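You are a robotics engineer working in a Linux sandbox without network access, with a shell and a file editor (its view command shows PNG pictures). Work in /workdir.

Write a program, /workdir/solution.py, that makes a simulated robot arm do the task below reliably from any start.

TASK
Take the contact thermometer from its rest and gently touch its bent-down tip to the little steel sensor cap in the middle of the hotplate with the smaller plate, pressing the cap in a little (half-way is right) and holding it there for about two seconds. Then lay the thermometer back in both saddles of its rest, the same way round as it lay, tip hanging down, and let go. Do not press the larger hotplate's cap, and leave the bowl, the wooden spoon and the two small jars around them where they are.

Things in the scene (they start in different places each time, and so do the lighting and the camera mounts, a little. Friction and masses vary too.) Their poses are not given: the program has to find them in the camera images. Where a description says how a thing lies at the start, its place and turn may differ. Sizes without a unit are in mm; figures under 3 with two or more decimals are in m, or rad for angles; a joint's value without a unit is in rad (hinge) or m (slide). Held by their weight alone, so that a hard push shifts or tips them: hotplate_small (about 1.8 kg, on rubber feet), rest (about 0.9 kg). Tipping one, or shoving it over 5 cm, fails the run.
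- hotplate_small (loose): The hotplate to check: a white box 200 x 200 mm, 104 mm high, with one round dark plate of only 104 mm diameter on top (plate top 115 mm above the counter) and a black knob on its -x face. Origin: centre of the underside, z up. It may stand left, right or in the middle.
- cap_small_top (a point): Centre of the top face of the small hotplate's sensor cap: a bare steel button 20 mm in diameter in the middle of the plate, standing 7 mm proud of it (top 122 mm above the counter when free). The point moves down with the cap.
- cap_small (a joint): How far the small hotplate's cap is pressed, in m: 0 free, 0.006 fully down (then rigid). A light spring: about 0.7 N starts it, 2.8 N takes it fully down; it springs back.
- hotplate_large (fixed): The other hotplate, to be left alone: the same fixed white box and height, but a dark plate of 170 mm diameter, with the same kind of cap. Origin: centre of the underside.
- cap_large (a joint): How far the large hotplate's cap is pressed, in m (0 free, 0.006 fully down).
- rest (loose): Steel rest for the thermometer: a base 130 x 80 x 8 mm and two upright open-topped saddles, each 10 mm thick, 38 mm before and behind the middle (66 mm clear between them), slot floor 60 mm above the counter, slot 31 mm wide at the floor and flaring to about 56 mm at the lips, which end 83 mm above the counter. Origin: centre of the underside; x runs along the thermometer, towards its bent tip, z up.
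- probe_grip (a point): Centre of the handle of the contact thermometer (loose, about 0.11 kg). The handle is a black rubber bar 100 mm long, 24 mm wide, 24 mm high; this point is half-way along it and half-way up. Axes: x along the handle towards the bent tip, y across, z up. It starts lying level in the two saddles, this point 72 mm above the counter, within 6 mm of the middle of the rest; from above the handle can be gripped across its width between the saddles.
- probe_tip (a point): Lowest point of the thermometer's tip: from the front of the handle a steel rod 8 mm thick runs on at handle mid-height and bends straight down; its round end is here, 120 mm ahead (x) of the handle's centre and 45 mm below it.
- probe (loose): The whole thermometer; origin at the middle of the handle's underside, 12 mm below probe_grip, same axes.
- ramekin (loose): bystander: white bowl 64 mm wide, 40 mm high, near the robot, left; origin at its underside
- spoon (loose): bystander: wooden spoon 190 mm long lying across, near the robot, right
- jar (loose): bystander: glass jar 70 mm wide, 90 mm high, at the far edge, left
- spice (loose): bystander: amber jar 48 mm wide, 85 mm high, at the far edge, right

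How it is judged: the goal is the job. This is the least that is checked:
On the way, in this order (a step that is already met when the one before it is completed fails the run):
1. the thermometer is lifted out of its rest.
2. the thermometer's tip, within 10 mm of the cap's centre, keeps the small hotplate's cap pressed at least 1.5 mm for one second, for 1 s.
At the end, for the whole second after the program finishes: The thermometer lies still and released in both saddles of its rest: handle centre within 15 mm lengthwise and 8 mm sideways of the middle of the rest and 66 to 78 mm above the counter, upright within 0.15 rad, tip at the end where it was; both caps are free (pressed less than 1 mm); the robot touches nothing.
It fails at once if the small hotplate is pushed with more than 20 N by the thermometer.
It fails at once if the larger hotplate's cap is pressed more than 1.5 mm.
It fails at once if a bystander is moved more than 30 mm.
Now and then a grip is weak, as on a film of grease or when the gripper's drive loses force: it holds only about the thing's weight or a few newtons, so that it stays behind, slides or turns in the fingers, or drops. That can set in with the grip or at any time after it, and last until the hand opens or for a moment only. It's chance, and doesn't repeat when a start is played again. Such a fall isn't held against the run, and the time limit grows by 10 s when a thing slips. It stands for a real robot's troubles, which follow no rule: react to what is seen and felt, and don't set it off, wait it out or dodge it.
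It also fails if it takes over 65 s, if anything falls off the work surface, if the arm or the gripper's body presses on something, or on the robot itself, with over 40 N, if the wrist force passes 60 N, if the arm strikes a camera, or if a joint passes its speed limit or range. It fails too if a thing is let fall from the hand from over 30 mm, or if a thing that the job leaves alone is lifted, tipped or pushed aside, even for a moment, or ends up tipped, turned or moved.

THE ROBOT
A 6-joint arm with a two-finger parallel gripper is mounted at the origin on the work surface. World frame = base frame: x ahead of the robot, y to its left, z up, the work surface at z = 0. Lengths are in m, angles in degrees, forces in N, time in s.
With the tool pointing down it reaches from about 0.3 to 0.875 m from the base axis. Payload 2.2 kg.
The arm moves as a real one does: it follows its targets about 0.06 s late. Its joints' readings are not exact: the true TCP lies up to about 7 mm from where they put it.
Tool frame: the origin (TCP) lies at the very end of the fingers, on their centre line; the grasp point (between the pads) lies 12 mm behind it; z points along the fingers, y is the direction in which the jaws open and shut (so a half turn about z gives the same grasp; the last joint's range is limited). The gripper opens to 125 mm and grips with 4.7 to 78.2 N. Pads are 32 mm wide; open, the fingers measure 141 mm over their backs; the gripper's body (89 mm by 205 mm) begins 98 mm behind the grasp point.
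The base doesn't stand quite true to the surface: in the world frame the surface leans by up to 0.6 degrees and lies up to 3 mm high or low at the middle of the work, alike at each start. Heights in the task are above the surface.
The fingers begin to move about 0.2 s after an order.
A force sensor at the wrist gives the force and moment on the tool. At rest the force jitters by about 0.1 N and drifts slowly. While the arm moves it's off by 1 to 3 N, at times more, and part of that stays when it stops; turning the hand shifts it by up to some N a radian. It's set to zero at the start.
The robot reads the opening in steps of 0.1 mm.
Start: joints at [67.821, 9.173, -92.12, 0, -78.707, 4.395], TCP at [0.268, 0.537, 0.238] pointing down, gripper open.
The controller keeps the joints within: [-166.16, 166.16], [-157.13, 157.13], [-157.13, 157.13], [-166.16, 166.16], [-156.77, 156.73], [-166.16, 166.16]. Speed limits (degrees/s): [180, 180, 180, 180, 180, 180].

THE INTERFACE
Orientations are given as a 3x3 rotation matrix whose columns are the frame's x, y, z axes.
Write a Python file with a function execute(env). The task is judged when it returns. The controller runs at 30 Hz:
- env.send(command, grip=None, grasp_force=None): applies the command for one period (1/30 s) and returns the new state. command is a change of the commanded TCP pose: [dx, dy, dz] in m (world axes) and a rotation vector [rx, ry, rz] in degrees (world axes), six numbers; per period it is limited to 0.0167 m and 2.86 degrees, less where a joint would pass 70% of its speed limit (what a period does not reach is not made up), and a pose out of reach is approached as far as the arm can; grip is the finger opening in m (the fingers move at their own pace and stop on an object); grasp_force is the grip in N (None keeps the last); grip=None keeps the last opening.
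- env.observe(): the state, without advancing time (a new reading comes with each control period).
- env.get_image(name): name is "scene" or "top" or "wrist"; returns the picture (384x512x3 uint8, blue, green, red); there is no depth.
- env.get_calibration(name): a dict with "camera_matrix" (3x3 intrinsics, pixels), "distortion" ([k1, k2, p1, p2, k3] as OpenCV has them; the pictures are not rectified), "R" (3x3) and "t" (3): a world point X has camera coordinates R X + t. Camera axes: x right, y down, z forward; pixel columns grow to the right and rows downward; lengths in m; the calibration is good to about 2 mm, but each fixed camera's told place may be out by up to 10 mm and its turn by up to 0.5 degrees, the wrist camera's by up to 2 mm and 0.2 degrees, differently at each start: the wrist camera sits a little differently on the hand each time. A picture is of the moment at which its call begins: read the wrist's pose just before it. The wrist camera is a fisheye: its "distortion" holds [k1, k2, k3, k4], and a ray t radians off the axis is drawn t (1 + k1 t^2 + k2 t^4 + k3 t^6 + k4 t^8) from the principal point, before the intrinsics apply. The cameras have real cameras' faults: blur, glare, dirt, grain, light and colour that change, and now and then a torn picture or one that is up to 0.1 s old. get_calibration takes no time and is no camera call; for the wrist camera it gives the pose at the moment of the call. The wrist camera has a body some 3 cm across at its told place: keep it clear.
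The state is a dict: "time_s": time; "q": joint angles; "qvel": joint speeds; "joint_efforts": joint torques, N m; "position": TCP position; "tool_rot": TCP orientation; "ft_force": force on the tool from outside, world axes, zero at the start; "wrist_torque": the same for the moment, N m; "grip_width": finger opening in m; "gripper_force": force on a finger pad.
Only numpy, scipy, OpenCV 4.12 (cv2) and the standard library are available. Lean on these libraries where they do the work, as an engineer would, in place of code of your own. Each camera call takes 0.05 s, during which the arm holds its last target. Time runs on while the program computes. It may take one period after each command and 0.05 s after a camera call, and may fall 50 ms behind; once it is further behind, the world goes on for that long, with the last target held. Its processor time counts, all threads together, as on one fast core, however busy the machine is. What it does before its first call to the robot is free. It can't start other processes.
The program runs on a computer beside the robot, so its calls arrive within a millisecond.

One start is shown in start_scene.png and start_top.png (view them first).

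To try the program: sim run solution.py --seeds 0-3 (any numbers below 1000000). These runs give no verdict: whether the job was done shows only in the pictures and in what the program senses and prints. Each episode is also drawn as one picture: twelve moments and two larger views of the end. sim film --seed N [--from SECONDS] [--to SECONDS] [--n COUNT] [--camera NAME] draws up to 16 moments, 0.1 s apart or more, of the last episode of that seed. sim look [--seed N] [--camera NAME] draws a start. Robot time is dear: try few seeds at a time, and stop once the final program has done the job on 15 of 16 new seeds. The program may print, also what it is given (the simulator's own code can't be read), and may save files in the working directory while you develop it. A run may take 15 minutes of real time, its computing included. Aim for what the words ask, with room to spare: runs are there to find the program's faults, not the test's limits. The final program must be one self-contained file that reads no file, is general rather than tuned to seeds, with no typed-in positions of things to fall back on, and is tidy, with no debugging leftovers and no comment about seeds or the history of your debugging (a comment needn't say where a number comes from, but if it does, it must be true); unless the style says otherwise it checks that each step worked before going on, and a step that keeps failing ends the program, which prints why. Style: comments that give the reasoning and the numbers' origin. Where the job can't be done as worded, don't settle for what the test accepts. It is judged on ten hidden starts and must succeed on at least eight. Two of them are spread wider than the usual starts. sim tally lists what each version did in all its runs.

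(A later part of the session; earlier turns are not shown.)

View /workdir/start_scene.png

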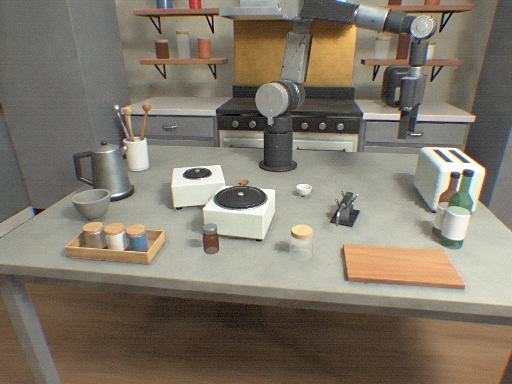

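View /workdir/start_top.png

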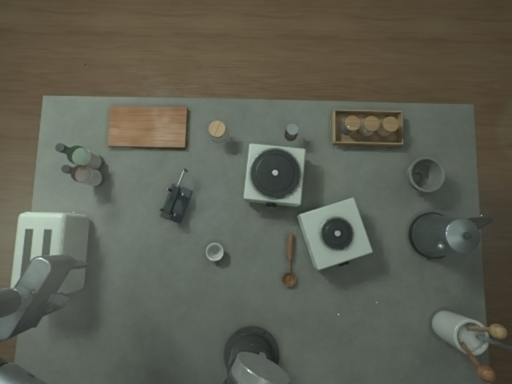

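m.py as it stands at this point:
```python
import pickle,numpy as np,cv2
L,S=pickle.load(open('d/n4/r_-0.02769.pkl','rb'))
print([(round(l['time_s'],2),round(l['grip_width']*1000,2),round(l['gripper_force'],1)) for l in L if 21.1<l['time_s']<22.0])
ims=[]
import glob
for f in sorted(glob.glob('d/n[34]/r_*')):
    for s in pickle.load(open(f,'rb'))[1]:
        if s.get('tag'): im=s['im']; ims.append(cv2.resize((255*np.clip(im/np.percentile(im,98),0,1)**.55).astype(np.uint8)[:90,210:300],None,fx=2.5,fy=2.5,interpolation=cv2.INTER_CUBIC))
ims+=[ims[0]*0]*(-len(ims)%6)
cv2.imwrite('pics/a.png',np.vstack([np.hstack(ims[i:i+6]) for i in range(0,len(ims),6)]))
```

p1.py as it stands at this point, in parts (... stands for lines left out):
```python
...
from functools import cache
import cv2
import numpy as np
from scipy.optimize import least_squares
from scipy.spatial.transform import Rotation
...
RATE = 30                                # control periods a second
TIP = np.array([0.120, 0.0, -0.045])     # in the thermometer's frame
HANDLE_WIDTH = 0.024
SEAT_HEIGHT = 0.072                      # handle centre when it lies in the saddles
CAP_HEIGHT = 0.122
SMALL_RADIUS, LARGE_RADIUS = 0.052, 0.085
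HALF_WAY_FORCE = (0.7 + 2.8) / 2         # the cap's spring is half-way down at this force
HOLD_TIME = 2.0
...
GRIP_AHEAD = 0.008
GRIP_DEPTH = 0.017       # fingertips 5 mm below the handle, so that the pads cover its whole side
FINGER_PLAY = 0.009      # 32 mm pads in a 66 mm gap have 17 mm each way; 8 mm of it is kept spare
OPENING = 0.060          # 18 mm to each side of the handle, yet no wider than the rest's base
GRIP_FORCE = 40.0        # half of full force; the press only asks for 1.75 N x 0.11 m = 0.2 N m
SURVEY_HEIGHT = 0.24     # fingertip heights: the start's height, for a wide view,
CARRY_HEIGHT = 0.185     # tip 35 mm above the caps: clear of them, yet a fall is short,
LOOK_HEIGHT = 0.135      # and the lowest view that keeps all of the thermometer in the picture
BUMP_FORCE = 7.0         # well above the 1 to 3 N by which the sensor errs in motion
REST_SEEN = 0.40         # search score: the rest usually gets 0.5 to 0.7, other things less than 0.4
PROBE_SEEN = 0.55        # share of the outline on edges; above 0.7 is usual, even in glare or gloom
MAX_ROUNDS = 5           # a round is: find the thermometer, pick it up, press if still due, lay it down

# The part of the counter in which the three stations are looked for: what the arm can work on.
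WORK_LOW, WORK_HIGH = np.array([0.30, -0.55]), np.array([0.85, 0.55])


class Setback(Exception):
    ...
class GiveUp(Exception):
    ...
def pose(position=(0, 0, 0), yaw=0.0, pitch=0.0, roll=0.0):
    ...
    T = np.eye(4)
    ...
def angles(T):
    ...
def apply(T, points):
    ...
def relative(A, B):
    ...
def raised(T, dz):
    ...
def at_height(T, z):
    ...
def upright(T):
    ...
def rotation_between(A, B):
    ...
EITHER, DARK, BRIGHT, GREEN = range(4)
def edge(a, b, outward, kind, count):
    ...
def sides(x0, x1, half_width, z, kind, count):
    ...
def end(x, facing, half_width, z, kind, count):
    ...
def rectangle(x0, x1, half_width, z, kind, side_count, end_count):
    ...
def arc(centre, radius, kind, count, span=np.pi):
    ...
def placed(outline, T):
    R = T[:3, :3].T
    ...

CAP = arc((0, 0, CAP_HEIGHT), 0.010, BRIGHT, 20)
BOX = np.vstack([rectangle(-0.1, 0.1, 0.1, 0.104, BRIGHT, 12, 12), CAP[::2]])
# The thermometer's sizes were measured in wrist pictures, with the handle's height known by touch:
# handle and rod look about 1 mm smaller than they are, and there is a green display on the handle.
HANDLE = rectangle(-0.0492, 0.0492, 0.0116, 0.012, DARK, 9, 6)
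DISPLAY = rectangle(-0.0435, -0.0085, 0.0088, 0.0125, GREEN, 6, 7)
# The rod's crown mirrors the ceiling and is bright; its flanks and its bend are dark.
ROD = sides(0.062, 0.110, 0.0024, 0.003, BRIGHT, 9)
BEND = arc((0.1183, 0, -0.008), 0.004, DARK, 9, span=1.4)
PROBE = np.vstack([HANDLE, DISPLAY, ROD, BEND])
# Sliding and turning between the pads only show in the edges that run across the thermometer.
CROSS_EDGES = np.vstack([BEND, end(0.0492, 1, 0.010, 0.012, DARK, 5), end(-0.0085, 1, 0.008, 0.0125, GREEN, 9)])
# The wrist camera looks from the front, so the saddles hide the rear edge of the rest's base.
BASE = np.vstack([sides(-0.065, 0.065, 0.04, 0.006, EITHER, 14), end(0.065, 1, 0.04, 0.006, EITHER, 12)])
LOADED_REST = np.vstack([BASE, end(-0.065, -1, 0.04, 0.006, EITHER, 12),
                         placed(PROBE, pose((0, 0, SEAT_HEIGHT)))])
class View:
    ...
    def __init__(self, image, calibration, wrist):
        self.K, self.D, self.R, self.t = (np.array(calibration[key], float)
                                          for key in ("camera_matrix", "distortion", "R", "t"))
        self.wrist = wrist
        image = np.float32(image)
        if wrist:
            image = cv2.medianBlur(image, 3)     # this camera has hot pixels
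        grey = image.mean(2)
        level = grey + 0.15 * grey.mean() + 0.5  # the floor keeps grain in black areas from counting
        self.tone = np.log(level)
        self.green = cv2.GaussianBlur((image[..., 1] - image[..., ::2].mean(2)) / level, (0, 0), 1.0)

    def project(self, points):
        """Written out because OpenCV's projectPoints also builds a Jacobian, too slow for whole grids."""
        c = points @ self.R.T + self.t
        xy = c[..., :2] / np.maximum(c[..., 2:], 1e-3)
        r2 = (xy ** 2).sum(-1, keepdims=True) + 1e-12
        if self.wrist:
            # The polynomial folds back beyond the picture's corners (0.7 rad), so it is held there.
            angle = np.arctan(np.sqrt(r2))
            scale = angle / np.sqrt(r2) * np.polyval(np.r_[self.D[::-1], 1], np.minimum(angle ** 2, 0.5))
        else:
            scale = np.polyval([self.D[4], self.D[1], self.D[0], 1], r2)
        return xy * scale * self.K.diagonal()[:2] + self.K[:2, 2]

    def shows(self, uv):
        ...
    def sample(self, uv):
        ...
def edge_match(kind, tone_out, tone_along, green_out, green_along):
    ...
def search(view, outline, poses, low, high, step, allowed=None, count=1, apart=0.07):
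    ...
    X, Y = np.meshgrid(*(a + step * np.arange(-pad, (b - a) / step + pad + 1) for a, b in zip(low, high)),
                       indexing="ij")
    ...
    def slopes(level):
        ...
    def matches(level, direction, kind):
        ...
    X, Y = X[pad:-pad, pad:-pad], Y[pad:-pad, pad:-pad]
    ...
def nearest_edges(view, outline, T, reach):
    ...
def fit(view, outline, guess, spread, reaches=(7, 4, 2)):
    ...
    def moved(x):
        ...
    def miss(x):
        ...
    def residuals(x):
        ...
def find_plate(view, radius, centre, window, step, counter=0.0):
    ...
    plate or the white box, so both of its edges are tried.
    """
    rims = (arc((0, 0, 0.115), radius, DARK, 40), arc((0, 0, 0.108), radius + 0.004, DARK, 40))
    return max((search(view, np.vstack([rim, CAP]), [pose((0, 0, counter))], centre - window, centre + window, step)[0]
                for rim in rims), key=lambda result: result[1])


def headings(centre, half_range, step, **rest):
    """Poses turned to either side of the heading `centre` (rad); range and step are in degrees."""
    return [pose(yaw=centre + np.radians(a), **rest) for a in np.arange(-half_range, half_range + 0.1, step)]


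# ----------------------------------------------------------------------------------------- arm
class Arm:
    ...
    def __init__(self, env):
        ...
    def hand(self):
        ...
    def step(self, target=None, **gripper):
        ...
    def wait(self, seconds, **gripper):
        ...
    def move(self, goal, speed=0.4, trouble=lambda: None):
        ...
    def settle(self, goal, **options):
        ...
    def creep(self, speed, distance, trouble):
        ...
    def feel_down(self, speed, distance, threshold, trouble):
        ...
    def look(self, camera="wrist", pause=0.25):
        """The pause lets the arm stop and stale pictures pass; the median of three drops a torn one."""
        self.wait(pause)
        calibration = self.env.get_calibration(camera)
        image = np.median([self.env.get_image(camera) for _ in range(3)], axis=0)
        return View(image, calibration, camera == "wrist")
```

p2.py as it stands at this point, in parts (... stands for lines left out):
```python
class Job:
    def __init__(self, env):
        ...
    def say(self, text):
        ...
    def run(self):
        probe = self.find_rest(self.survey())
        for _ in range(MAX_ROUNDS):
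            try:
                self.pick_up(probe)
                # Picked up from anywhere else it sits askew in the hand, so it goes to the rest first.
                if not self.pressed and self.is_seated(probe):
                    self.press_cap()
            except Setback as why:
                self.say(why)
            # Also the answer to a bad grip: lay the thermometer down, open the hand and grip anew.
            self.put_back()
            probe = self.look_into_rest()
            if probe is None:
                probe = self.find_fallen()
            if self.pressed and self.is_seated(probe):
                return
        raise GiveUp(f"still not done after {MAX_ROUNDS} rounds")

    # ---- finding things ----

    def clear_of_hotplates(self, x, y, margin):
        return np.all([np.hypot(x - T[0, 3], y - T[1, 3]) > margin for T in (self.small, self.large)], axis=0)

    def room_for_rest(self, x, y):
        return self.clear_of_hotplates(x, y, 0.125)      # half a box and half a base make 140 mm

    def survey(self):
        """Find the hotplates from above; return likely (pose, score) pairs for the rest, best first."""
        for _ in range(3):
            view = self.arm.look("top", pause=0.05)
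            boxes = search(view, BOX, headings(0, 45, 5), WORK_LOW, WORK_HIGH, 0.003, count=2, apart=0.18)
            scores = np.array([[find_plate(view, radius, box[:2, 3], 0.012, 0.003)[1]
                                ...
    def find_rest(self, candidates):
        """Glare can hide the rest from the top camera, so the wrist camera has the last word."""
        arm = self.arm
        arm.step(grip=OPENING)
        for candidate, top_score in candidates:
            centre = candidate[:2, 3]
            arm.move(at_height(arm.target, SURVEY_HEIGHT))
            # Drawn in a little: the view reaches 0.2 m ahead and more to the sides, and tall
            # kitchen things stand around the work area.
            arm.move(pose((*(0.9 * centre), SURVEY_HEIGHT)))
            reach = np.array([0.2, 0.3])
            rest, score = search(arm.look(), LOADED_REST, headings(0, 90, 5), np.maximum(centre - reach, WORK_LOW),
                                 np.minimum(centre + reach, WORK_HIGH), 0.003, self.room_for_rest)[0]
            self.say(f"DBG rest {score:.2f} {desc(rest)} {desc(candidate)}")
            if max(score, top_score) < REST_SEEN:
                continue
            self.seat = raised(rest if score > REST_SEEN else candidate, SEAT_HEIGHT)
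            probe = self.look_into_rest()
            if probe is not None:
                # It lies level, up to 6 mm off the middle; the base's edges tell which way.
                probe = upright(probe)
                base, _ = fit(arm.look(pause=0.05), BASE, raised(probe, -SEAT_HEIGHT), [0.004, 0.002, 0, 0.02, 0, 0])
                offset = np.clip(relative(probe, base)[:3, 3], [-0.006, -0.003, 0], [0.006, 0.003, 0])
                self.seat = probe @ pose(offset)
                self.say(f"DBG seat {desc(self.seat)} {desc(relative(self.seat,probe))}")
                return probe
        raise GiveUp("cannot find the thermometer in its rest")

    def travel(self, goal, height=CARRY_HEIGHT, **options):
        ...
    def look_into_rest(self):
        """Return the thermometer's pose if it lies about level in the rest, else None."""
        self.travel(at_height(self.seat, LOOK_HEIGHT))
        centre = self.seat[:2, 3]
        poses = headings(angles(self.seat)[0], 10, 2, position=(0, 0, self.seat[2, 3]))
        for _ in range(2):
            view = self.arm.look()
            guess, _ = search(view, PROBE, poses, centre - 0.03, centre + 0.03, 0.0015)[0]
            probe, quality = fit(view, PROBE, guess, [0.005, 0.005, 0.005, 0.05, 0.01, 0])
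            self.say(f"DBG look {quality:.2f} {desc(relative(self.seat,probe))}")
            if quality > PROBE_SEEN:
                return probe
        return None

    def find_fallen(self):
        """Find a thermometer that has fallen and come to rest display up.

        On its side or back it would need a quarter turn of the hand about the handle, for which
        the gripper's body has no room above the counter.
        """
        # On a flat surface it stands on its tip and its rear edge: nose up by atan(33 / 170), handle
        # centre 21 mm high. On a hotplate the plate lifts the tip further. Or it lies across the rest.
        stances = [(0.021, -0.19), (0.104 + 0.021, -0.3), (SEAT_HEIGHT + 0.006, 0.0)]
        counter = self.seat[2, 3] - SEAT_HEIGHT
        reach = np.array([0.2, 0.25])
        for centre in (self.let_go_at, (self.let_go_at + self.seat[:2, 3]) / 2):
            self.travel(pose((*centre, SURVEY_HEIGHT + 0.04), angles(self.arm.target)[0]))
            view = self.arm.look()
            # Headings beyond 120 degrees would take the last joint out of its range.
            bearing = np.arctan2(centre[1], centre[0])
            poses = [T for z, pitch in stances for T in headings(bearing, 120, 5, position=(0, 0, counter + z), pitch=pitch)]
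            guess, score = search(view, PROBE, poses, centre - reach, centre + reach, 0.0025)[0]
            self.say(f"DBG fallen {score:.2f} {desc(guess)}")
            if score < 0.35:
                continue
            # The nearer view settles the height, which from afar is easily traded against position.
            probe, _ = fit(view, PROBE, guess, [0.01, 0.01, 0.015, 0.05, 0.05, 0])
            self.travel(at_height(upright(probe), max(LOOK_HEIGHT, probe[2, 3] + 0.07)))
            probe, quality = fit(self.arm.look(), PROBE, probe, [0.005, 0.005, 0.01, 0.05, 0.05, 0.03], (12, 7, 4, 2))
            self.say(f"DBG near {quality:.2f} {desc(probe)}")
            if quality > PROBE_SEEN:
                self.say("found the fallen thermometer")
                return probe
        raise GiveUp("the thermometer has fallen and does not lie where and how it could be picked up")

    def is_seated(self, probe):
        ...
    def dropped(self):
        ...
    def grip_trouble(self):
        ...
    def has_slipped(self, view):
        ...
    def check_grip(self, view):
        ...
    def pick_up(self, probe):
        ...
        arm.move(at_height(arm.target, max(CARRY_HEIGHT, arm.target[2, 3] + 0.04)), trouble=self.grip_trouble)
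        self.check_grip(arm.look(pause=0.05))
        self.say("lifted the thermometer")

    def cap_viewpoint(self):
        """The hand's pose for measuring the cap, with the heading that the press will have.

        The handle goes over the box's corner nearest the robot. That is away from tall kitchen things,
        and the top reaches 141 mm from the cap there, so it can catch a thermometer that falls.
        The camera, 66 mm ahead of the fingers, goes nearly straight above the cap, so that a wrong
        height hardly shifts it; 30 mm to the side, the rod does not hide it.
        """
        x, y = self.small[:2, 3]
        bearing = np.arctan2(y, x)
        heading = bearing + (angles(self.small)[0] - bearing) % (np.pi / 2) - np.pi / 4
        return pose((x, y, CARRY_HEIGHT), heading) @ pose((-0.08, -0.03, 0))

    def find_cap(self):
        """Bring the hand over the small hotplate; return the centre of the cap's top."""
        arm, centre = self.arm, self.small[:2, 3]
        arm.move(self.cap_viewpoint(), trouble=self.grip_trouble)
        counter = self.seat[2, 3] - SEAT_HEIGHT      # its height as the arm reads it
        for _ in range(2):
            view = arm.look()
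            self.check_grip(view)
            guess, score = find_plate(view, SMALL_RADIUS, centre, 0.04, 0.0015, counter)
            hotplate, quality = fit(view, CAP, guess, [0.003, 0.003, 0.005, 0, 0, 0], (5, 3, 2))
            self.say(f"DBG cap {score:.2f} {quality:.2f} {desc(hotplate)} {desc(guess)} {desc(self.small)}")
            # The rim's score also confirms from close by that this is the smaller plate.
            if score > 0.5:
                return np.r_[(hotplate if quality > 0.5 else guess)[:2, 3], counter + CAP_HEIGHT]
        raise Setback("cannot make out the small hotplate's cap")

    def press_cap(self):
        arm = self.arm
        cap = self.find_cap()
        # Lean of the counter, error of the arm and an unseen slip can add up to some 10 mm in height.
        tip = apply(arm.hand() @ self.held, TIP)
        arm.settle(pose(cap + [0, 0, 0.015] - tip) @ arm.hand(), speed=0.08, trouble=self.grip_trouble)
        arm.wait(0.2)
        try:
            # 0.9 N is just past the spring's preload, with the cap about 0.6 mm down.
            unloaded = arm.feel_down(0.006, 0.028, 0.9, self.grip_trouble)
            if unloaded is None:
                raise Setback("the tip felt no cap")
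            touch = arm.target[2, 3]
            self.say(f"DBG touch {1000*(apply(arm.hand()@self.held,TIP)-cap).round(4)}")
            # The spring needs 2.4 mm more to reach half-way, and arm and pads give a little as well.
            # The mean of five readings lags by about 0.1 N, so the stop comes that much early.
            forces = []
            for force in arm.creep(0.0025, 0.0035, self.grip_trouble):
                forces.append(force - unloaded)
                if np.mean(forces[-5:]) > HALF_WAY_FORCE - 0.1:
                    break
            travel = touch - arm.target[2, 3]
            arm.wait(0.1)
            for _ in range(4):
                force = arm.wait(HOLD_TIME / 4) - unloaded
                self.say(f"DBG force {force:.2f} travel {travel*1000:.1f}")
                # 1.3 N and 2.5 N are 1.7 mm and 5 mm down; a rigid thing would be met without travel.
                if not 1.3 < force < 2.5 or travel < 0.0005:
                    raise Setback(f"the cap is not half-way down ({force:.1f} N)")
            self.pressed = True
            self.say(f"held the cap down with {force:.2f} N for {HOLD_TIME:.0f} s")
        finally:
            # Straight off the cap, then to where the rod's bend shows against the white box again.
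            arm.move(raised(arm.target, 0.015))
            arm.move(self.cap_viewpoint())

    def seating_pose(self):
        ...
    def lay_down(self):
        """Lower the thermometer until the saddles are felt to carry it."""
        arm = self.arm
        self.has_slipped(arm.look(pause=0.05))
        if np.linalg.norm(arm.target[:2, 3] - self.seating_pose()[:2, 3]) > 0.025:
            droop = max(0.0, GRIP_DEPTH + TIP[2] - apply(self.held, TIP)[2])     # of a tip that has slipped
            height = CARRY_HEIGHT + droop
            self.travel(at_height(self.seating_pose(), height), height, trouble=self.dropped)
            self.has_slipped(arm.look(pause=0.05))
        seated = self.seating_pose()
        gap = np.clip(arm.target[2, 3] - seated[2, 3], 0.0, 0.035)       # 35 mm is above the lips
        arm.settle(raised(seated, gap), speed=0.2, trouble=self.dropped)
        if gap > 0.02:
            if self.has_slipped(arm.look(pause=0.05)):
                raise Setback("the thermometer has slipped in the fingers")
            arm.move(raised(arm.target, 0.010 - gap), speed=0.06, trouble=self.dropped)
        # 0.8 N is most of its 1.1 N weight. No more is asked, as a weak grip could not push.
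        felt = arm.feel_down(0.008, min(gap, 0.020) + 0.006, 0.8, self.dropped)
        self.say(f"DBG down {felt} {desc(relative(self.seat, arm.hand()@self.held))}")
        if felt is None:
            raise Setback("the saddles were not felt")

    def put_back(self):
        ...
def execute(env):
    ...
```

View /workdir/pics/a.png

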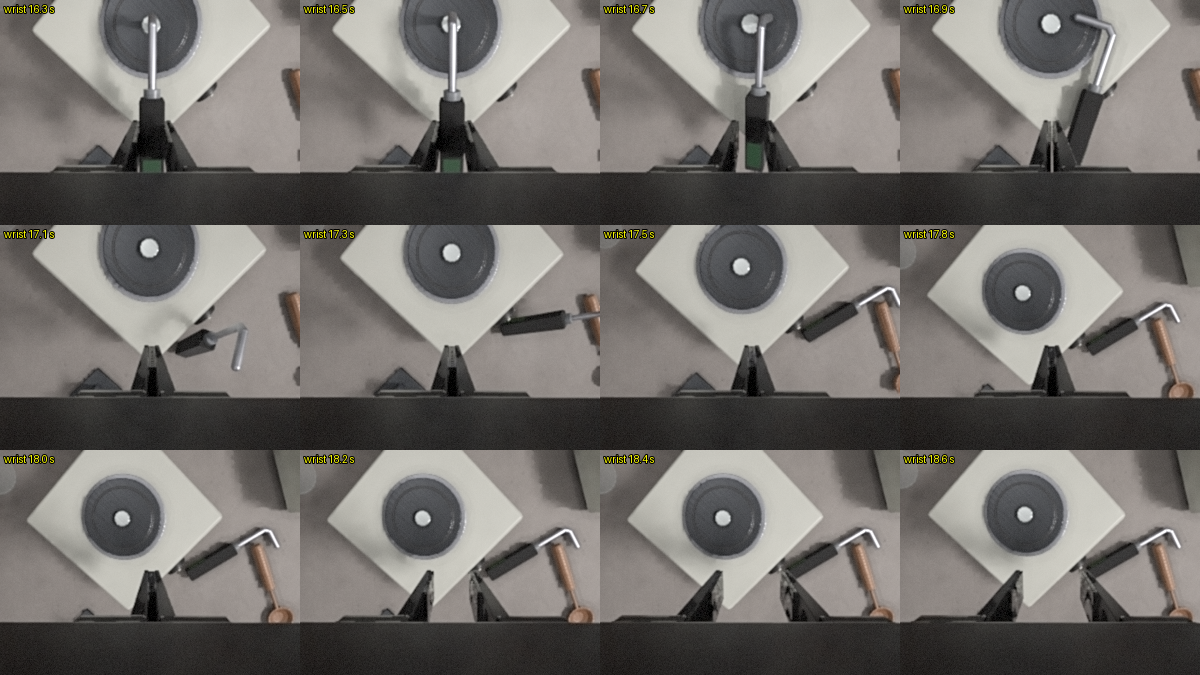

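```bash
cd /workdir; python3 - <<'E'
def rep(a,b):
    global s
    assert s.count(a)==1,a
    s=s.replace(a,b)
s=open('p1.py').read()
a=s.index("    def project"); b=s.index("    def shows")
s=s[:a]+'''    def project(self, points):
        local = points @ self.R.T + self.t
        xy = local[..., :2] / np.maximum(local[..., 2:], 1e-3)
        if self.wrist:
            return cv2.fisheye.distortPoints(xy.reshape(-1, 1, 2), self.K, self.D).reshape(xy.shape)
        return xy * self.K.diagonal()[:2] + self.K[:2, 2]

'''+s[b:]
rep('''        if wrist:
            image = cv2.medianBlur(image, 3)     # this camera has hot pixels
''','''        # The wrist camera has hot pixels; the top camera's mild distortion is simply taken out.
        image = cv2.medianBlur(image, 3) if wrist else cv2.undistort(image, self.K, self.D)
''')
rep("mirrors the ceiling and is bright","catches the light and is bright")
rep('''def headings(''','''def fit_probe(view, guess, spread, reaches=(7, 4, 2)):
    """Fit the thermometer; None unless it is there and display up (upside down, it looks much alike)."""
    probe, quality = fit(view, PROBE, guess, spread, reaches)
    display = nearest_edges(view, DISPLAY, probe, 2)[2].mean()
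    print(f"DBG fit {quality:.2f} display {display:.2f}")
    return probe if quality > PROBE_SEEN and display > DISPLAY_SEEN else None


def headings(''')
rep("MAX_ROUNDS = 5 ","DISPLAY_SEEN = 0.25      # the same for the display's green edges alone\nMAX_ROUNDS = 5 ")
rep("a round is: find the thermometer, pick it up, press if still due, lay it down","a round is: pick the thermometer up, press if still due, lay it down, look")
rep('''        self.wait(pause)
''','''        self.wait(pause)
        if np.linalg.norm(self.state["position"] - self.target[:3, 3]) > 0.008:
            self.target = self.hand()        # the controller dropped a part of the way that was out of reach
''')
open('p1.py','w').write(s)
s=open('p2.py').read()
a=s.index("        The handle goes over the box's corner"); b=s.index("    def find_cap")
s=s[:a]+'''        Pointing away from the robot keeps the hand on the near side, away from tall kitchen things.
        The camera, 66 mm ahead of the fingers, goes nearly straight above the cap, so that a wrong
        height hardly shifts it; 30 mm to the side, the rod does not hide it.
        """
        x, y = self.small[:2, 3]
        return pose((x, y, CARRY_HEIGHT), np.arctan2(y, x)) @ pose((-0.08, -0.03, 0))

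'''+s[b:]
rep('''            probe = self.look_into_rest()
            if probe is None:
                probe = self.find_fallen()
''','''            at_rest = np.linalg.norm(self.let_go_at - self.seat[:2, 3]) < 0.06
            probe = self.look_into_rest() if at_rest else None
            if probe is None:
                probe = self.find_fallen()
''')
rep('''            probe, quality = fit(view, PROBE, guess, [0.005, 0.005, 0.005, 0.05, 0.01, 0])
            self.say(f"DBG look {quality:.2f} {desc(relative(self.seat,probe))}")
            if quality > PROBE_SEEN:
''','''            probe = fit_probe(view, guess, [0.005, 0.005, 0.005, 0.05, 0.01, 0])
            if probe is not None:
''')
rep('''            probe, quality = fit(self.arm.look(), PROBE, probe, [0.005, 0.005, 0.01, 0.05, 0.05, 0.03], (12, 7, 4, 2))
            self.say(f"DBG near {quality:.2f} {desc(probe)}")
            if quality > PROBE_SEEN:
''','''            probe = fit_probe(self.arm.look(), probe, [0.005, 0.005, 0.01, 0.05, 0.05, 0.03], (12, 7, 4, 2))
            if probe is not None:
''')
rep("if score < 0.35:","if score < 0.45:         # it scores about 0.85 in the open, mere clutter about 0.4")
rep('''            poses = [T for z, pitch in stances for T in headings(bearing, 120, 5, position=(0, 0, counter + z), pitch=pitch)]''','''            poses = [T for z, pitch in stances
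                     for T in headings(bearing, 120, 5, position=(0, 0, counter + z), pitch=pitch)]''')
rep("# Headings beyond 120 degrees would take the last joint out of its range.","# Within 120 degrees of the bearing the last joint stays well inside its 166 degrees.")
rep('''            arm.move(raised(arm.target, 0.010 - gap), speed=0.06, trouble=self.dropped)
''','''            arm.move(raised(arm.target, 0.010 - gap), speed=0.06, trouble=self.dropped)
            gap = 0.010                          # more than a slip too small to be seen
''')
rep("min(gap, 0.020) + 0.006","gap + 0.008")
rep('''    def clear_of_hotplates(self, x, y, margin):
        return np.all([np.hypot(x - T[0, 3], y - T[1, 3]) > margin for T in (self.small, self.large)], axis=0)

    def room_for_rest(self, x, y):
        return self.clear_of_hotplates(x, y, 0.125)      # half a box and half a base make 140 mm
''','''    def room_for_rest(self, x, y):
        """Half a box and half a base make 140 mm; 15 mm less allows for the top camera's error."""
        return np.all([np.hypot(x - T[0, 3], y - T[1, 3]) > 0.125 for T in (self.small, self.large)], axis=0)
''')
rep('''        """Glare can hide the rest from the top camera, so the wrist camera has the last word."""''','''        """Set `seat` and return the thermometer's pose.

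        Glare can hide the rest from the top camera, so the wrist camera has the last word.
        """''')
rep('''            # Drawn in a little: the view reaches 0.2 m ahead and more to the sides, and tall
            # kitchen things stand around the work area.''','''            # Drawn in a little: the camera sits ahead of the fingers, and tall kitchen things
            # stand around the work area.''')
rep('''            for _ in range(4):
                force = arm.wait(HOLD_TIME / 4) - unloaded''','''            for _ in range(4):
                force = arm.wait(HOLD_TIME / 4) - unloaded''')
open('p2.py','w').write(s)
E
cat > m.py <<'E'
exec(open('p1.py').read().replace('print(f"DBG fit','R.append((quality,display)) #')+open('p2.py').read())
exec(open('common.py').read())
R=[]
def hand(s):
    T=pose(s['position']);T[:3,:3]=s['tool_rot']*[1,-1,-1];return T
class FA:
    state={'time_s':0}
    def look(s,*a,**k): return s.v
o=[]
for f in sorted(glob.glob('d/n[13]/r_*')+glob.glob('d/t/r_*')):
    S=pickle.load(open(f,'rb'))[1]; im=np.median([s['im'] for s in S[:3]],0)
    j=Job.__new__(Job); j.arm=FA(); v=j.arm.v=View(im,S[0]['c'],False); j.say=lambda t:0
    c=j.survey(); o.append((c[0][1],c[1][1],c[0][1]-c[1][1]))
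print(np.min(o,0),np.max(o,0))
for f in sorted(glob.glob('d/n[1345]/r_*')):
    S=[s for s in pickle.load(open(f,'rb'))[1] if not s.get('tag') and s['n']=='wrist']; R.clear()
    for i in range(0,len(S),3):
        H=hand(S[i]['s'])
        if abs(H[2,3]-.135)<.004 and S[i]['s']['grip_width']>.05:
            t=time.time();v=View(np.median([s['im'] for s in S[i:i+3]],0),S[i]['c'],True);c=H[:2,3]
            g,_=search(v,PROBE,headings(angles(H)[0],10,2,position=(0,0,.068)),c-.03,c+.03,.0015)[0]; fit_probe(v,g,[.005,.005,.005,.05,.01,0])
    print(f,' '.join('%.2f/%.2f'%r for r in R))
print(time.time()-t)
E
python3 m.py
```

```text
[0.3929 0.2264 0.148 ] [0.7251 0.3646 0.4568]
d/n1/r_-0.01165.pkl 0.79/0.75 0.79/0.73 0.78/0.73
d/n1/r_-0.01618.pkl 0.81/0.86 0.82/0.87 0.84/0.88
d/n1/r_0.00178.pkl 0.86/0.89 0.87/0.89 0.83/0.89
d/n1/r_0.00251.pkl 0.87/0.94 0.87/0.95 0.87/0.94
d/n1/r_0.00630.pkl 0.94/0.94 0.95/0.95 0.92/0.95
d/n1/r_0.00883.pkl 0.81/0.97 0.83/0.98 0.81/0.98 0.85/0.97 0.83/0.97 0.82/0.97
d/n1/r_0.01239.pkl 0.90/0.93 0.90/0.94 0.88/0.94
d/n1/r_0.02732.pkl 0.88/0.97 0.86/0.97 0.86/0.97
d/n3/r_-0.00131.pkl 0.41/0.38 0.48/0.40 0.46/0.40 0.48/0.50 0.30/0.37 0.29/0.36
d/n3/r_-0.01083.pkl 0.92/0.92 0.89/0.92 0.87/0.92
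d/n3/r_-0.01921.pkl 0.90/0.90 0.90/0.90 0.86/0.90
d/n3/r_-0.02769.pkl 0.87/0.91 0.88/0.91 0.88/0.91
d/n3/r_0.00039.pkl 0.70/0.95 0.75/0.96 0.78/0.95
d/n3/r_0.00976.pkl 0.86/0.91 0.86/0.92 0.89/0.91
d/n3/r_0.01430.pkl 0.88/0.89 0.90/0.89 0.90/0.90
d/n3/r_0.01892.pkl 
d/n3/r_0.02016.pkl 0.92/0.96 0.91/0.96 0.93/0.96
d/n3/r_0.02152.pkl 0.79/0.72 0.81/0.73 0.82/0.74
d/n3/r_0.02158.pkl 0.85/0.90 0.87/0.91 0.88/0.91
d/n3/r_0.02421.pkl 0.84/0.90 0.87/0.91 0.89/0.90
d/n4/r_-0.00131.pkl 0.91/0.95 0.91/0.97 0.92/0.96
d/n4/r_-0.01083.pkl 0.91/0.92 0.90/0.92 0.88/0.92 0.91/0.92
d/n4/r_-0.01921.pkl 0.90/0.90 0.89/0.90 0.21/0.05 0.20/0.04 0.25/0.12
d/n4/r_-0.02769.pkl 0.87/0.92 0.88/0.92 0.88/0.91 0.88/0.91 0.88/0.91
d/n4/r_0.00039.pkl 0.73/0.96 0.77/0.96 0.72/0.95
d/n4/r_0.01430.pkl 0.89/0.89 0.89/0.90 0.91/0.90
d/n4/r_0.01892.pkl 0.94/0.92 0.95/0.92 0.92/0.92
d/n4/r_0.02152.pkl 0.81/0.73 0.80/0.74 0.82/0.74
d/n4/r_0.02158.pkl 0.87/0.91 0.88/0.91 0.88/0.91 0.88/0.92
d/n5/r_-0.01921.pkl 0.90/0.90 0.90/0.90 0.89/0.90 0.91/0.90
d/n5/r_-0.02769.pkl 0.88/0.92 0.88/0.92 0.26/0.10 0.25/0.11 0.43/0.12 0.22/0.08
d/n5/r_0.00039.pkl 0.70/0.95 0.72/0.95 0.34/0.29 0.37/0.56 0.47/0.57 0.80/0.95 0.79/0.96
d/n5/r_0.01892.pkl 0.95/0.92 0.95/0.92 0.94/0.92 0.19/0.14 0.20/0.14 0.55/0.58 0.93/0.92 0.92/0.92
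d/n5/r_0.02152.pkl 0.81/0.73 0.80/0.73 0.81/0.74 0.25/0.05 0.24/0.06 0.43/0.05 0.49/0.06 0.48/0.05 0.49/0.05
d/n5/r_0.02158.pkl 0.86/0.91 0.87/0.91 0.28/0.12 0.25/0.15 0.16/0.10
0.03839445114135742
```

```bash
cd /workdir; sed -i 's/DISPLAY_SEEN = 0.25      # the same for the display.s green edges alone/DISPLAY_SEEN = 0.35      # the same for the display alone: above 0.7 if it faces up, about 0.05 if not/' p1.py
cat p1.py p2.py | grep -v DBG > solution.py; awk 'length>120{print FILENAME":"FNR": "length}' solution.py; python3 -c "import solution"; sed -n '/^class Arm/,$p' solution.py
```

```text
solution.py:569: 121
class Arm:
    """Smooth, force-guarded motion of the hand frame."""

    def __init__(self, env):
        self.env = env
        self.state = env.observe()
        self.target = self.hand()

    def hand(self):
        T = pose(self.state["position"])
        T[:3, :3] = self.state["tool_rot"] * np.array([1, -1, -1])
        return T

    def step(self, target=None, **gripper):
        target = self.target if target is None else target
        change = np.r_[target[:3, 3] - self.target[:3, 3], np.degrees(rotation_between(self.target, target))]
        self.state = self.env.send(change, **gripper)
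        self.target = target

    def wait(self, seconds, **gripper):
        """Hold still; return the mean upward force meanwhile."""
        forces = []
        for _ in range(round(seconds * RATE)):
            self.step(**gripper)
            forces.append(self.state["ft_force"][2])
        return np.mean(forces)

    def move(self, goal, speed=0.4, trouble=lambda: None):
        """Move in a straight line. A bump, or a complaint from `trouble`, stops it with a Setback."""
        start, limit = self.target, np.linalg.norm(self.state["ft_force"]) + BUMP_FORCE
        shift, turn = goal[:3, 3] - start[:3, 3], rotation_between(start, goal)
        length, angle = np.linalg.norm(shift), np.linalg.norm(turn)
        # Durations of a cosine profile. 0.4 m/s and 1.2 rad/s are 80 % of what the controller passes
        # on; 0.8 m/s^2 (or 3 rad/s^2 at 0.25 m) adds only 8 % to the weight that the grip must hold.
        seconds = max(np.pi / 2 * length / speed, np.pi * np.sqrt(length / (2 * 0.8)),
                      np.pi / 2 * angle / 1.2, np.pi * np.sqrt(angle / (2 * 3.0)), 0.1)
        count = int(np.ceil(seconds * RATE))
        phase, pace, complaint = 0.0, 1.0, None
        while phase < count and pace > 0:
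            phase = min(phase + pace, count)
            share = (1 - np.cos(np.pi * phase / count)) / 2
            target = pose(start[:3, 3] + share * shift)
            target[:3, :3] = Rotation.from_rotvec(share * turn).as_matrix() @ start[:3, :3]
            velocity = np.linalg.norm(target[:3, 3] - self.target[:3, 3]) * RATE
            self.step(target)
            # At full speed one late command jolts the sensor by up to 9 N, hence the allowance.
            if np.linalg.norm(self.state["ft_force"]) > limit + 20 * velocity:
                self.step(pose(self.state["position"] - 0.003 * shift / (length + 1e-9) - target[:3, 3]) @ target)
                self.wait(0.2)               # backed off 3 mm from where the arm really was
                raise Setback("bumped into something")
            complaint = complaint or trouble()
            if complaint:
                pace -= 1 / 8                # brake over 0.27 s: a jerk would shake a weak grip loose
        if complaint:
            raise Setback(complaint)

    def settle(self, goal, **options):
        """Move, then take out the millimetre or two by which the arm sags behind its target."""
        self.move(goal, **options)
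        self.wait(0.2)
        self.move(pose(goal[:3, 3] - self.state["position"]) @ self.target, **options)

    def creep(self, speed, distance, trouble):
        """Go down steadily, yielding the upward force each period. This slowly it is good to 0.1 N."""
        for _ in range(int(distance / speed * RATE)):
            self.step(raised(self.target, -speed / RATE))
            if complaint := trouble():
                raise Setback(complaint)
            yield self.state["ft_force"][2]

    def feel_down(self, speed, distance, threshold, trouble):
        """Creep until the force rises by `threshold`; return the force before contact, or None."""
        forces = [self.wait(0.2)] * 10
        for force in self.creep(speed, distance, trouble):
            forces.append(force)
            unloaded = np.median(forces[-40:-8])     # recent, as the sensor drifts, but before the rise
            if np.mean(forces[-3:]) - unloaded > threshold:
                return unloaded
        return None

    def look(self, camera="wrist", pause=0.25):
        """The pause lets the arm stop and stale pictures pass; the median of three drops a torn one."""
        self.wait(pause)
        if np.linalg.norm(self.state["position"] - self.target[:3, 3]) > 0.008:
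            self.target = self.hand()        # the controller dropped a part of the way that was out of reach
        calibration = self.env.get_calibration(camera)
        image = np.median([self.env.get_image(camera) for _ in range(3)], axis=0)
        return View(image, calibration, camera == "wrist")


# ----------------------------------------------------------------------------------------- job

class Job:
    def __init__(self, env):
        self.arm = Arm(env)
        self.small = self.large = None   # the hotplates, as the top camera places them
        self.seat = None                 # the thermometer's pose when it lies in the middle of the rest
        self.held = None                 # the thermometer's pose in the hand; None if the hand is empty
        self.held_quality = 0.0          # how well that pose fitted the picture at the grasp
        self.let_go_at = None            # where the hand last had the thermometer
        self.pressed = False

    def say(self, text):
        print(f"{self.arm.state['time_s']:5.1f} s: {text}")

    def run(self):
        probe = self.find_rest(self.survey())
        for _ in range(MAX_ROUNDS):
            try:
                self.pick_up(probe)
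                # Picked up from anywhere else it sits askew in the hand, so it goes to the rest first.
                if not self.pressed and self.is_seated(probe):
                    self.press_cap()
            except Setback as why:
                self.say(why)
            # Also the answer to a bad grip: lay the thermometer down, open the hand and grip anew.
            self.put_back()
            at_rest = np.linalg.norm(self.let_go_at - self.seat[:2, 3]) < 0.06
            probe = self.look_into_rest() if at_rest else None
            if probe is None:
                probe = self.find_fallen()
            if self.pressed and self.is_seated(probe):
                return
        raise GiveUp(f"still not done after {MAX_ROUNDS} rounds")

    # ---- finding things ----

    def room_for_rest(self, x, y):
        """Half a box and half a base make 140 mm; 15 mm less allows for the top camera's error."""
        return np.all([np.hypot(x - T[0, 3], y - T[1, 3]) > 0.125 for T in (self.small, self.large)], axis=0)

    def survey(self):
        """Find the hotplates from above; return likely (pose, score) pairs for the rest, best first."""
        for _ in range(3):
            view = self.arm.look("top", pause=0.05)
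            boxes = search(view, BOX, headings(0, 45, 5), WORK_LOW, WORK_HIGH, 0.003, count=2, apart=0.18)
            scores = np.array([[find_plate(view, radius, box[:2, 3], 0.012, 0.003)[1]
                                for radius in (SMALL_RADIUS, LARGE_RADIUS)] for box, _ in boxes])
            smallness = scores[:, 0] - scores[:, 1]      # usually about +0.6 and -0.6
            small = smallness.argmax()
            if scores[small, 0] > 0.6 and np.ptp(smallness) > 0.4:
                self.small, self.large = boxes[small][0], boxes[1 - small][0]
                return search(view, LOADED_REST, headings(0, 90, 5), WORK_LOW, WORK_HIGH - 0.04, 0.003,
                              self.room_for_rest, count=4)
        raise GiveUp("cannot tell the two hotplates apart")

    def find_rest(self, candidates):
        """Set `seat` and return the thermometer's pose.

        Glare can hide the rest from the top camera, so the wrist camera has the last word.
        """
        arm = self.arm
        arm.step(grip=OPENING)
        for candidate, top_score in candidates:
            centre = candidate[:2, 3]
            arm.move(at_height(arm.target, SURVEY_HEIGHT))
            # Drawn in a little: the camera sits ahead of the fingers, and tall kitchen things
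            # stand around the work area.
            arm.move(pose((*(0.9 * centre), SURVEY_HEIGHT)))
            reach = np.array([0.2, 0.3])
            rest, score = search(arm.look(), LOADED_REST, headings(0, 90, 5), np.maximum(centre - reach, WORK_LOW),
                                 np.minimum(centre + reach, WORK_HIGH), 0.003, self.room_for_rest)[0]
            if max(score, top_score) < REST_SEEN:
                continue
            self.seat = raised(rest if score > REST_SEEN else candidate, SEAT_HEIGHT)
            probe = self.look_into_rest()
            if probe is not None:
                # It lies level, up to 6 mm off the middle; the base's edges tell which way.
                probe = upright(probe)
                base, _ = fit(arm.look(pause=0.05), BASE, raised(probe, -SEAT_HEIGHT), [0.004, 0.002, 0, 0.02, 0, 0])
                offset = np.clip(relative(probe, base)[:3, 3], [-0.006, -0.003, 0], [0.006, 0.003, 0])
                self.seat = probe @ pose(offset)
                return probe
        raise GiveUp("cannot find the thermometer in its rest")

    def travel(self, goal, height=CARRY_HEIGHT, **options):
        """Go to `goal` over the tops of the hotplates, unless it is right above or below the hand."""
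        arm = self.arm
        if np.linalg.norm(goal[:2, 3] - arm.target[:2, 3]) > 0.025:
            if arm.target[2, 3] < height - 0.005:
                arm.move(at_height(arm.target, height), **options)
            arm.move(at_height(goal, max(goal[2, 3], height)), **options)
        if not np.allclose(arm.target, goal):
            arm.move(goal, **options)

    def look_into_rest(self):
        """Return the thermometer's pose if it lies about level in the rest, else None."""
        self.travel(at_height(self.seat, LOOK_HEIGHT))
        centre = self.seat[:2, 3]
        poses = headings(angles(self.seat)[0], 10, 2, position=(0, 0, self.seat[2, 3]))
        for _ in range(2):
            view = self.arm.look()
            guess, _ = search(view, PROBE, poses, centre - 0.03, centre + 0.03, 0.0015)[0]
            probe = fit_probe(view, guess, [0.005, 0.005, 0.005, 0.05, 0.01, 0])
            if probe is not None:
                return probe
        return None

    def find_fallen(self):
        """Find a thermometer that has fallen and come to rest display up.

        On its side or back it would need a quarter turn of the hand about the handle, for which
        the gripper's body has no room above the counter.
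        """
        # On a flat surface it stands on its tip and its rear edge: nose up by atan(33 / 170), handle
        # centre 21 mm high. On a hotplate the plate lifts the tip further. Or it lies across the rest.
        stances = [(0.021, -0.19), (0.104 + 0.021, -0.3), (SEAT_HEIGHT + 0.006, 0.0)]
        counter = self.seat[2, 3] - SEAT_HEIGHT
        reach = np.array([0.2, 0.25])
        for centre in (self.let_go_at, (self.let_go_at + self.seat[:2, 3]) / 2):
            self.travel(pose((*centre, SURVEY_HEIGHT + 0.04), angles(self.arm.target)[0]))
            view = self.arm.look()
            # Within 120 degrees of the bearing the last joint stays well inside its 166 degrees.
            bearing = np.arctan2(centre[1], centre[0])
            poses = [T for z, pitch in stances
                     for T in headings(bearing, 120, 5, position=(0, 0, counter + z), pitch=pitch)]
            guess, score = search(view, PROBE, poses, centre - reach, centre + reach, 0.0025)[0]
            if score < 0.45:         # it scores about 0.85 in the open, mere clutter about 0.4
                continue
            # The nearer view settles the height, which from afar is easily traded against position.
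            probe, _ = fit(view, PROBE, guess, [0.01, 0.01, 0.015, 0.05, 0.05, 0])
            self.travel(at_height(upright(probe), max(LOOK_HEIGHT, probe[2, 3] + 0.07)))
            probe = fit_probe(self.arm.look(), probe, [0.005, 0.005, 0.01, 0.05, 0.05, 0.03], (12, 7, 4, 2))
            if probe is not None:
                self.say("found the fallen thermometer")
                return probe
        raise GiveUp("the thermometer has fallen and does not lie where and how it could be picked up")

    def is_seated(self, probe):
        """Inside the task's 15 mm, 8 mm and 6 mm, with some left for the camera's error."""
        return np.all(np.abs(relative(self.seat, probe)[:3, 3]) < [0.010, 0.006, 0.006])

    # ---- watching the grip ----

    def dropped(self):
        """Called every period while carrying, so it also keeps track of where a fall begins."""
        if self.arm.state["grip_width"] < HANDLE_WIDTH - 0.004:
            return "the thermometer has left the fingers"
        self.let_go_at = np.array(self.arm.state["position"][:2])
        return None

    def grip_trouble(self):
        weak = self.arm.state["gripper_force"] < GRIP_FORCE / 2
        return self.dropped() or ("the grip is weak" if weak else None)

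    def has_slipped(self, view):
        """Compare the picture with `held`, and update that if the thermometer has moved in the hand.

        Flat pads only let it slide and turn in pitch. Changing light moves the edges by a pixel or
        two, and over a dark plate the bend is lost among other edges. So a new pose has to fit
        clearly better than the old, nearly as well as at the grasp, and move the tip noticeably.
        """
        hand = self.arm.hand()
        _, old_quality = fit(view, CROSS_EDGES, hand @ self.held, [0.0005, 0, 0.001, 0, 0.01, 0], (3, 2))
        guesses = [hand @ raised(self.held, -sunk) @ pose(pitch=turned)
                   for sunk in (0, 0.009, 0.018) for turned in np.arange(-0.1, 0.65, 0.1)]
        probe, quality = max((fit(view, CROSS_EDGES, guess, [0.001, 0, 0.005, 0, 0.05, 0], (5, 2)) for guess in guesses),
                             key=lambda result: result[1])
        change = relative(hand @ self.held, probe)
        believable = quality > max(old_quality + 0.15, self.held_quality - 0.15)
        if believable and np.linalg.norm(apply(change, TIP) - TIP) > 0.005:
            self.held = relative(hand, probe)
            return True
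        return False

    def check_grip(self, view):
        complaint = self.grip_trouble()
        if complaint or self.has_slipped(view):
            raise Setback(complaint or "the thermometer has slipped in the fingers")

    # ---- the steps ----

    def pick_up(self, probe):
        arm = self.arm
        self.let_go_at = probe[:2, 3]
        middle = relative(probe, self.seat)[:3, 3]
        if np.linalg.norm(middle) < 0.04:        # on the rest: the pads must pass between the saddles
            ahead, depth = np.clip(GRIP_AHEAD, middle[0] - FINGER_PLAY, middle[0] + FINGER_PLAY), GRIP_DEPTH
        else:                                    # fallen: keep off the surface and off things beside it
            ahead, depth = GRIP_AHEAD, 0.010
            arm.step(grip=HANDLE_WIDTH + 0.016)
        grasp = upright(probe) @ pose((ahead, 0, -depth))
        arm.settle(raised(grasp, 0.04))          # fingertips just above the handle and the lips
        arm.move(raised(arm.target, -0.04), speed=0.06)
        arm.wait(0.6, grip=0.0, grasp_force=GRIP_FORCE)      # closing takes 0.4 s, with the delay
        if abs(arm.state["grip_width"] - HANDLE_WIDTH) > 0.003:
            raise Setback("the fingers did not close on the handle")
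        if complaint := self.grip_trouble():
            raise Setback(complaint)
        # The pads centre and align the handle. The first fit takes up how the camera sits on the
        # hand, an error which it shares with the cap's measured place and which so cancels. The
        # second makes this picture the reference for has_slipped.
        view, hand = arm.look(pause=0.05), arm.hand()
        before = relative(hand, probe)
        probe = hand @ pose(before[:3, 3] * [1, 0, 1], pitch=angles(before)[1])
        probe, _ = fit(view, PROBE, probe, [0.001, 0.002, 0.001, 0.01, 0.005, 0])
        probe, self.held_quality = fit(view, CROSS_EDGES, probe, [0.001, 0, 0.002, 0, 0.015, 0], (4, 2))
        self.held = relative(hand, probe)
        # Try the grip while the handle is still between the lips, which end 23 mm above the slots' floor.
        arm.move(raised(arm.target, 0.014), trouble=self.grip_trouble)
        self.check_grip(arm.look(pause=0.15))
        arm.move(at_height(arm.target, max(CARRY_HEIGHT, arm.target[2, 3] + 0.04)), trouble=self.grip_trouble)
        self.check_grip(arm.look(pause=0.05))
        self.say("lifted the thermometer")

    def cap_viewpoint(self):
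        """The hand's pose for measuring the cap, with the heading that the press will have.

        Pointing away from the robot keeps the hand on the near side, away from tall kitchen things.
        The camera, 66 mm ahead of the fingers, goes nearly straight above the cap, so that a wrong
        height hardly shifts it; 30 mm to the side, the rod does not hide it.
        """
        x, y = self.small[:2, 3]
        return pose((x, y, CARRY_HEIGHT), np.arctan2(y, x)) @ pose((-0.08, -0.03, 0))

    def find_cap(self):
        """Bring the hand over the small hotplate; return the centre of the cap's top."""
        arm, centre = self.arm, self.small[:2, 3]
        arm.move(self.cap_viewpoint(), trouble=self.grip_trouble)
        counter = self.seat[2, 3] - SEAT_HEIGHT      # its height as the arm reads it
        for _ in range(2):
            view = arm.look()
            self.check_grip(view)
            guess, score = find_plate(view, SMALL_RADIUS, centre, 0.04, 0.0015, counter)
            hotplate, quality = fit(view, CAP, guess, [0.003, 0.003, 0.005, 0, 0, 0], (5, 3, 2))
            # The rim's score also confirms from close by that this is the smaller plate.
            if score > 0.5:
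                return np.r_[(hotplate if quality > 0.5 else guess)[:2, 3], counter + CAP_HEIGHT]
        raise Setback("cannot make out the small hotplate's cap")

    def press_cap(self):
        arm = self.arm
        cap = self.find_cap()
        # Lean of the counter, error of the arm and an unseen slip can add up to some 10 mm in height.
        tip = apply(arm.hand() @ self.held, TIP)
        arm.settle(pose(cap + [0, 0, 0.015] - tip) @ arm.hand(), speed=0.08, trouble=self.grip_trouble)
        arm.wait(0.2)
        try:
            # 0.9 N is just past the spring's preload, with the cap about 0.6 mm down.
            unloaded = arm.feel_down(0.006, 0.028, 0.9, self.grip_trouble)
            if unloaded is None:
                raise Setback("the tip felt no cap")
            touch = arm.target[2, 3]
            # The spring needs 2.4 mm more to reach half-way, and arm and pads give a little as well.
            # The mean of five readings lags by about 0.1 N, so the stop comes that much early.
            forces = []
            for force in arm.creep(0.0025, 0.0035, self.grip_trouble):
                forces.append(force - unloaded)
                if np.mean(forces[-5:]) > HALF_WAY_FORCE - 0.1:
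                    break
            travel = touch - arm.target[2, 3]
            arm.wait(0.1)
            for _ in range(4):
                force = arm.wait(HOLD_TIME / 4) - unloaded
                # 1.3 N and 2.5 N are 1.7 mm and 5 mm down; a rigid thing would be met without travel.
                if not 1.3 < force < 2.5 or travel < 0.0005:
                    raise Setback(f"the cap is not half-way down ({force:.1f} N)")
            self.pressed = True
            self.say(f"held the cap down with {force:.2f} N for {HOLD_TIME:.0f} s")
        finally:
            # Straight off the cap, then to where the rod's bend shows against the white box again.
            arm.move(raised(arm.target, 0.015))
            arm.move(self.cap_viewpoint())

    def seating_pose(self):
        """The hand's pose that lays the thermometer, as it is held now, into the saddles."""
        # Up to 0.6 rad of tilt, the fingers fit between the saddles; the saddles level any remainder.
        turned = angles(self.held)[1]
        hand = self.seat @ pose(pitch=turned - np.clip(turned, -0.6, 0.6)) @ np.linalg.inv(self.held)
        ahead = relative(self.seat, hand @ pose((0, 0, GRIP_DEPTH)))[0, 3]
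        return self.seat @ pose((np.clip(ahead, -FINGER_PLAY, FINGER_PLAY) - ahead, 0, 0)) @ relative(self.seat, hand)

    def lay_down(self):
        """Lower the thermometer until the saddles are felt to carry it."""
        arm = self.arm
        self.has_slipped(arm.look(pause=0.05))
        if np.linalg.norm(arm.target[:2, 3] - self.seating_pose()[:2, 3]) > 0.025:
            droop = max(0.0, GRIP_DEPTH + TIP[2] - apply(self.held, TIP)[2])     # of a tip that has slipped
            height = CARRY_HEIGHT + droop
            self.travel(at_height(self.seating_pose(), height), height, trouble=self.dropped)
            self.has_slipped(arm.look(pause=0.05))
        seated = self.seating_pose()
        gap = np.clip(arm.target[2, 3] - seated[2, 3], 0.0, 0.035)       # 35 mm is above the lips
        arm.settle(raised(seated, gap), speed=0.2, trouble=self.dropped)
        if gap > 0.02:
            if self.has_slipped(arm.look(pause=0.05)):
                raise Setback("the thermometer has slipped in the fingers")
            arm.move(raised(arm.target, 0.010 - gap), speed=0.06, trouble=self.dropped)
            gap = 0.010                          # more than a slip too small to be seen
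        # 0.8 N is most of its 1.1 N weight. No more is asked, as a weak grip could not push.
        felt = arm.feel_down(0.008, gap + 0.008, 0.8, self.dropped)
        if felt is None:
            raise Setback("the saddles were not felt")

    def put_back(self):
        """Lay the thermometer down, if it is in the hand, and open the fingers."""
        for tries_left in (2, 1, 0):
            if self.held is None or self.dropped():
                break
            try:
                self.lay_down()
                break
            except Setback as why:
                self.say(why)
                # Within 15 mm of its seat the saddles are around it, and it is safe to let go.
                if np.linalg.norm(relative(self.seat, self.arm.hand() @ self.held)[:3, 3]) < 0.015:
                    break
                if not tries_left and not self.dropped():
                    raise GiveUp("cannot get the thermometer into its rest") from why
        self.arm.wait(0.6, grip=OPENING)
        self.held = None


def execute(env):
    cv2.setNumThreads(1)     # all threads' time is counted, so more of them only add overhead
    job = Job(env)
    try:
        job.run()
        job.say("done: the thermometer is back in its rest")
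    except (GiveUp, Setback) as why:
        job.say(f"stopped: {why}")
```

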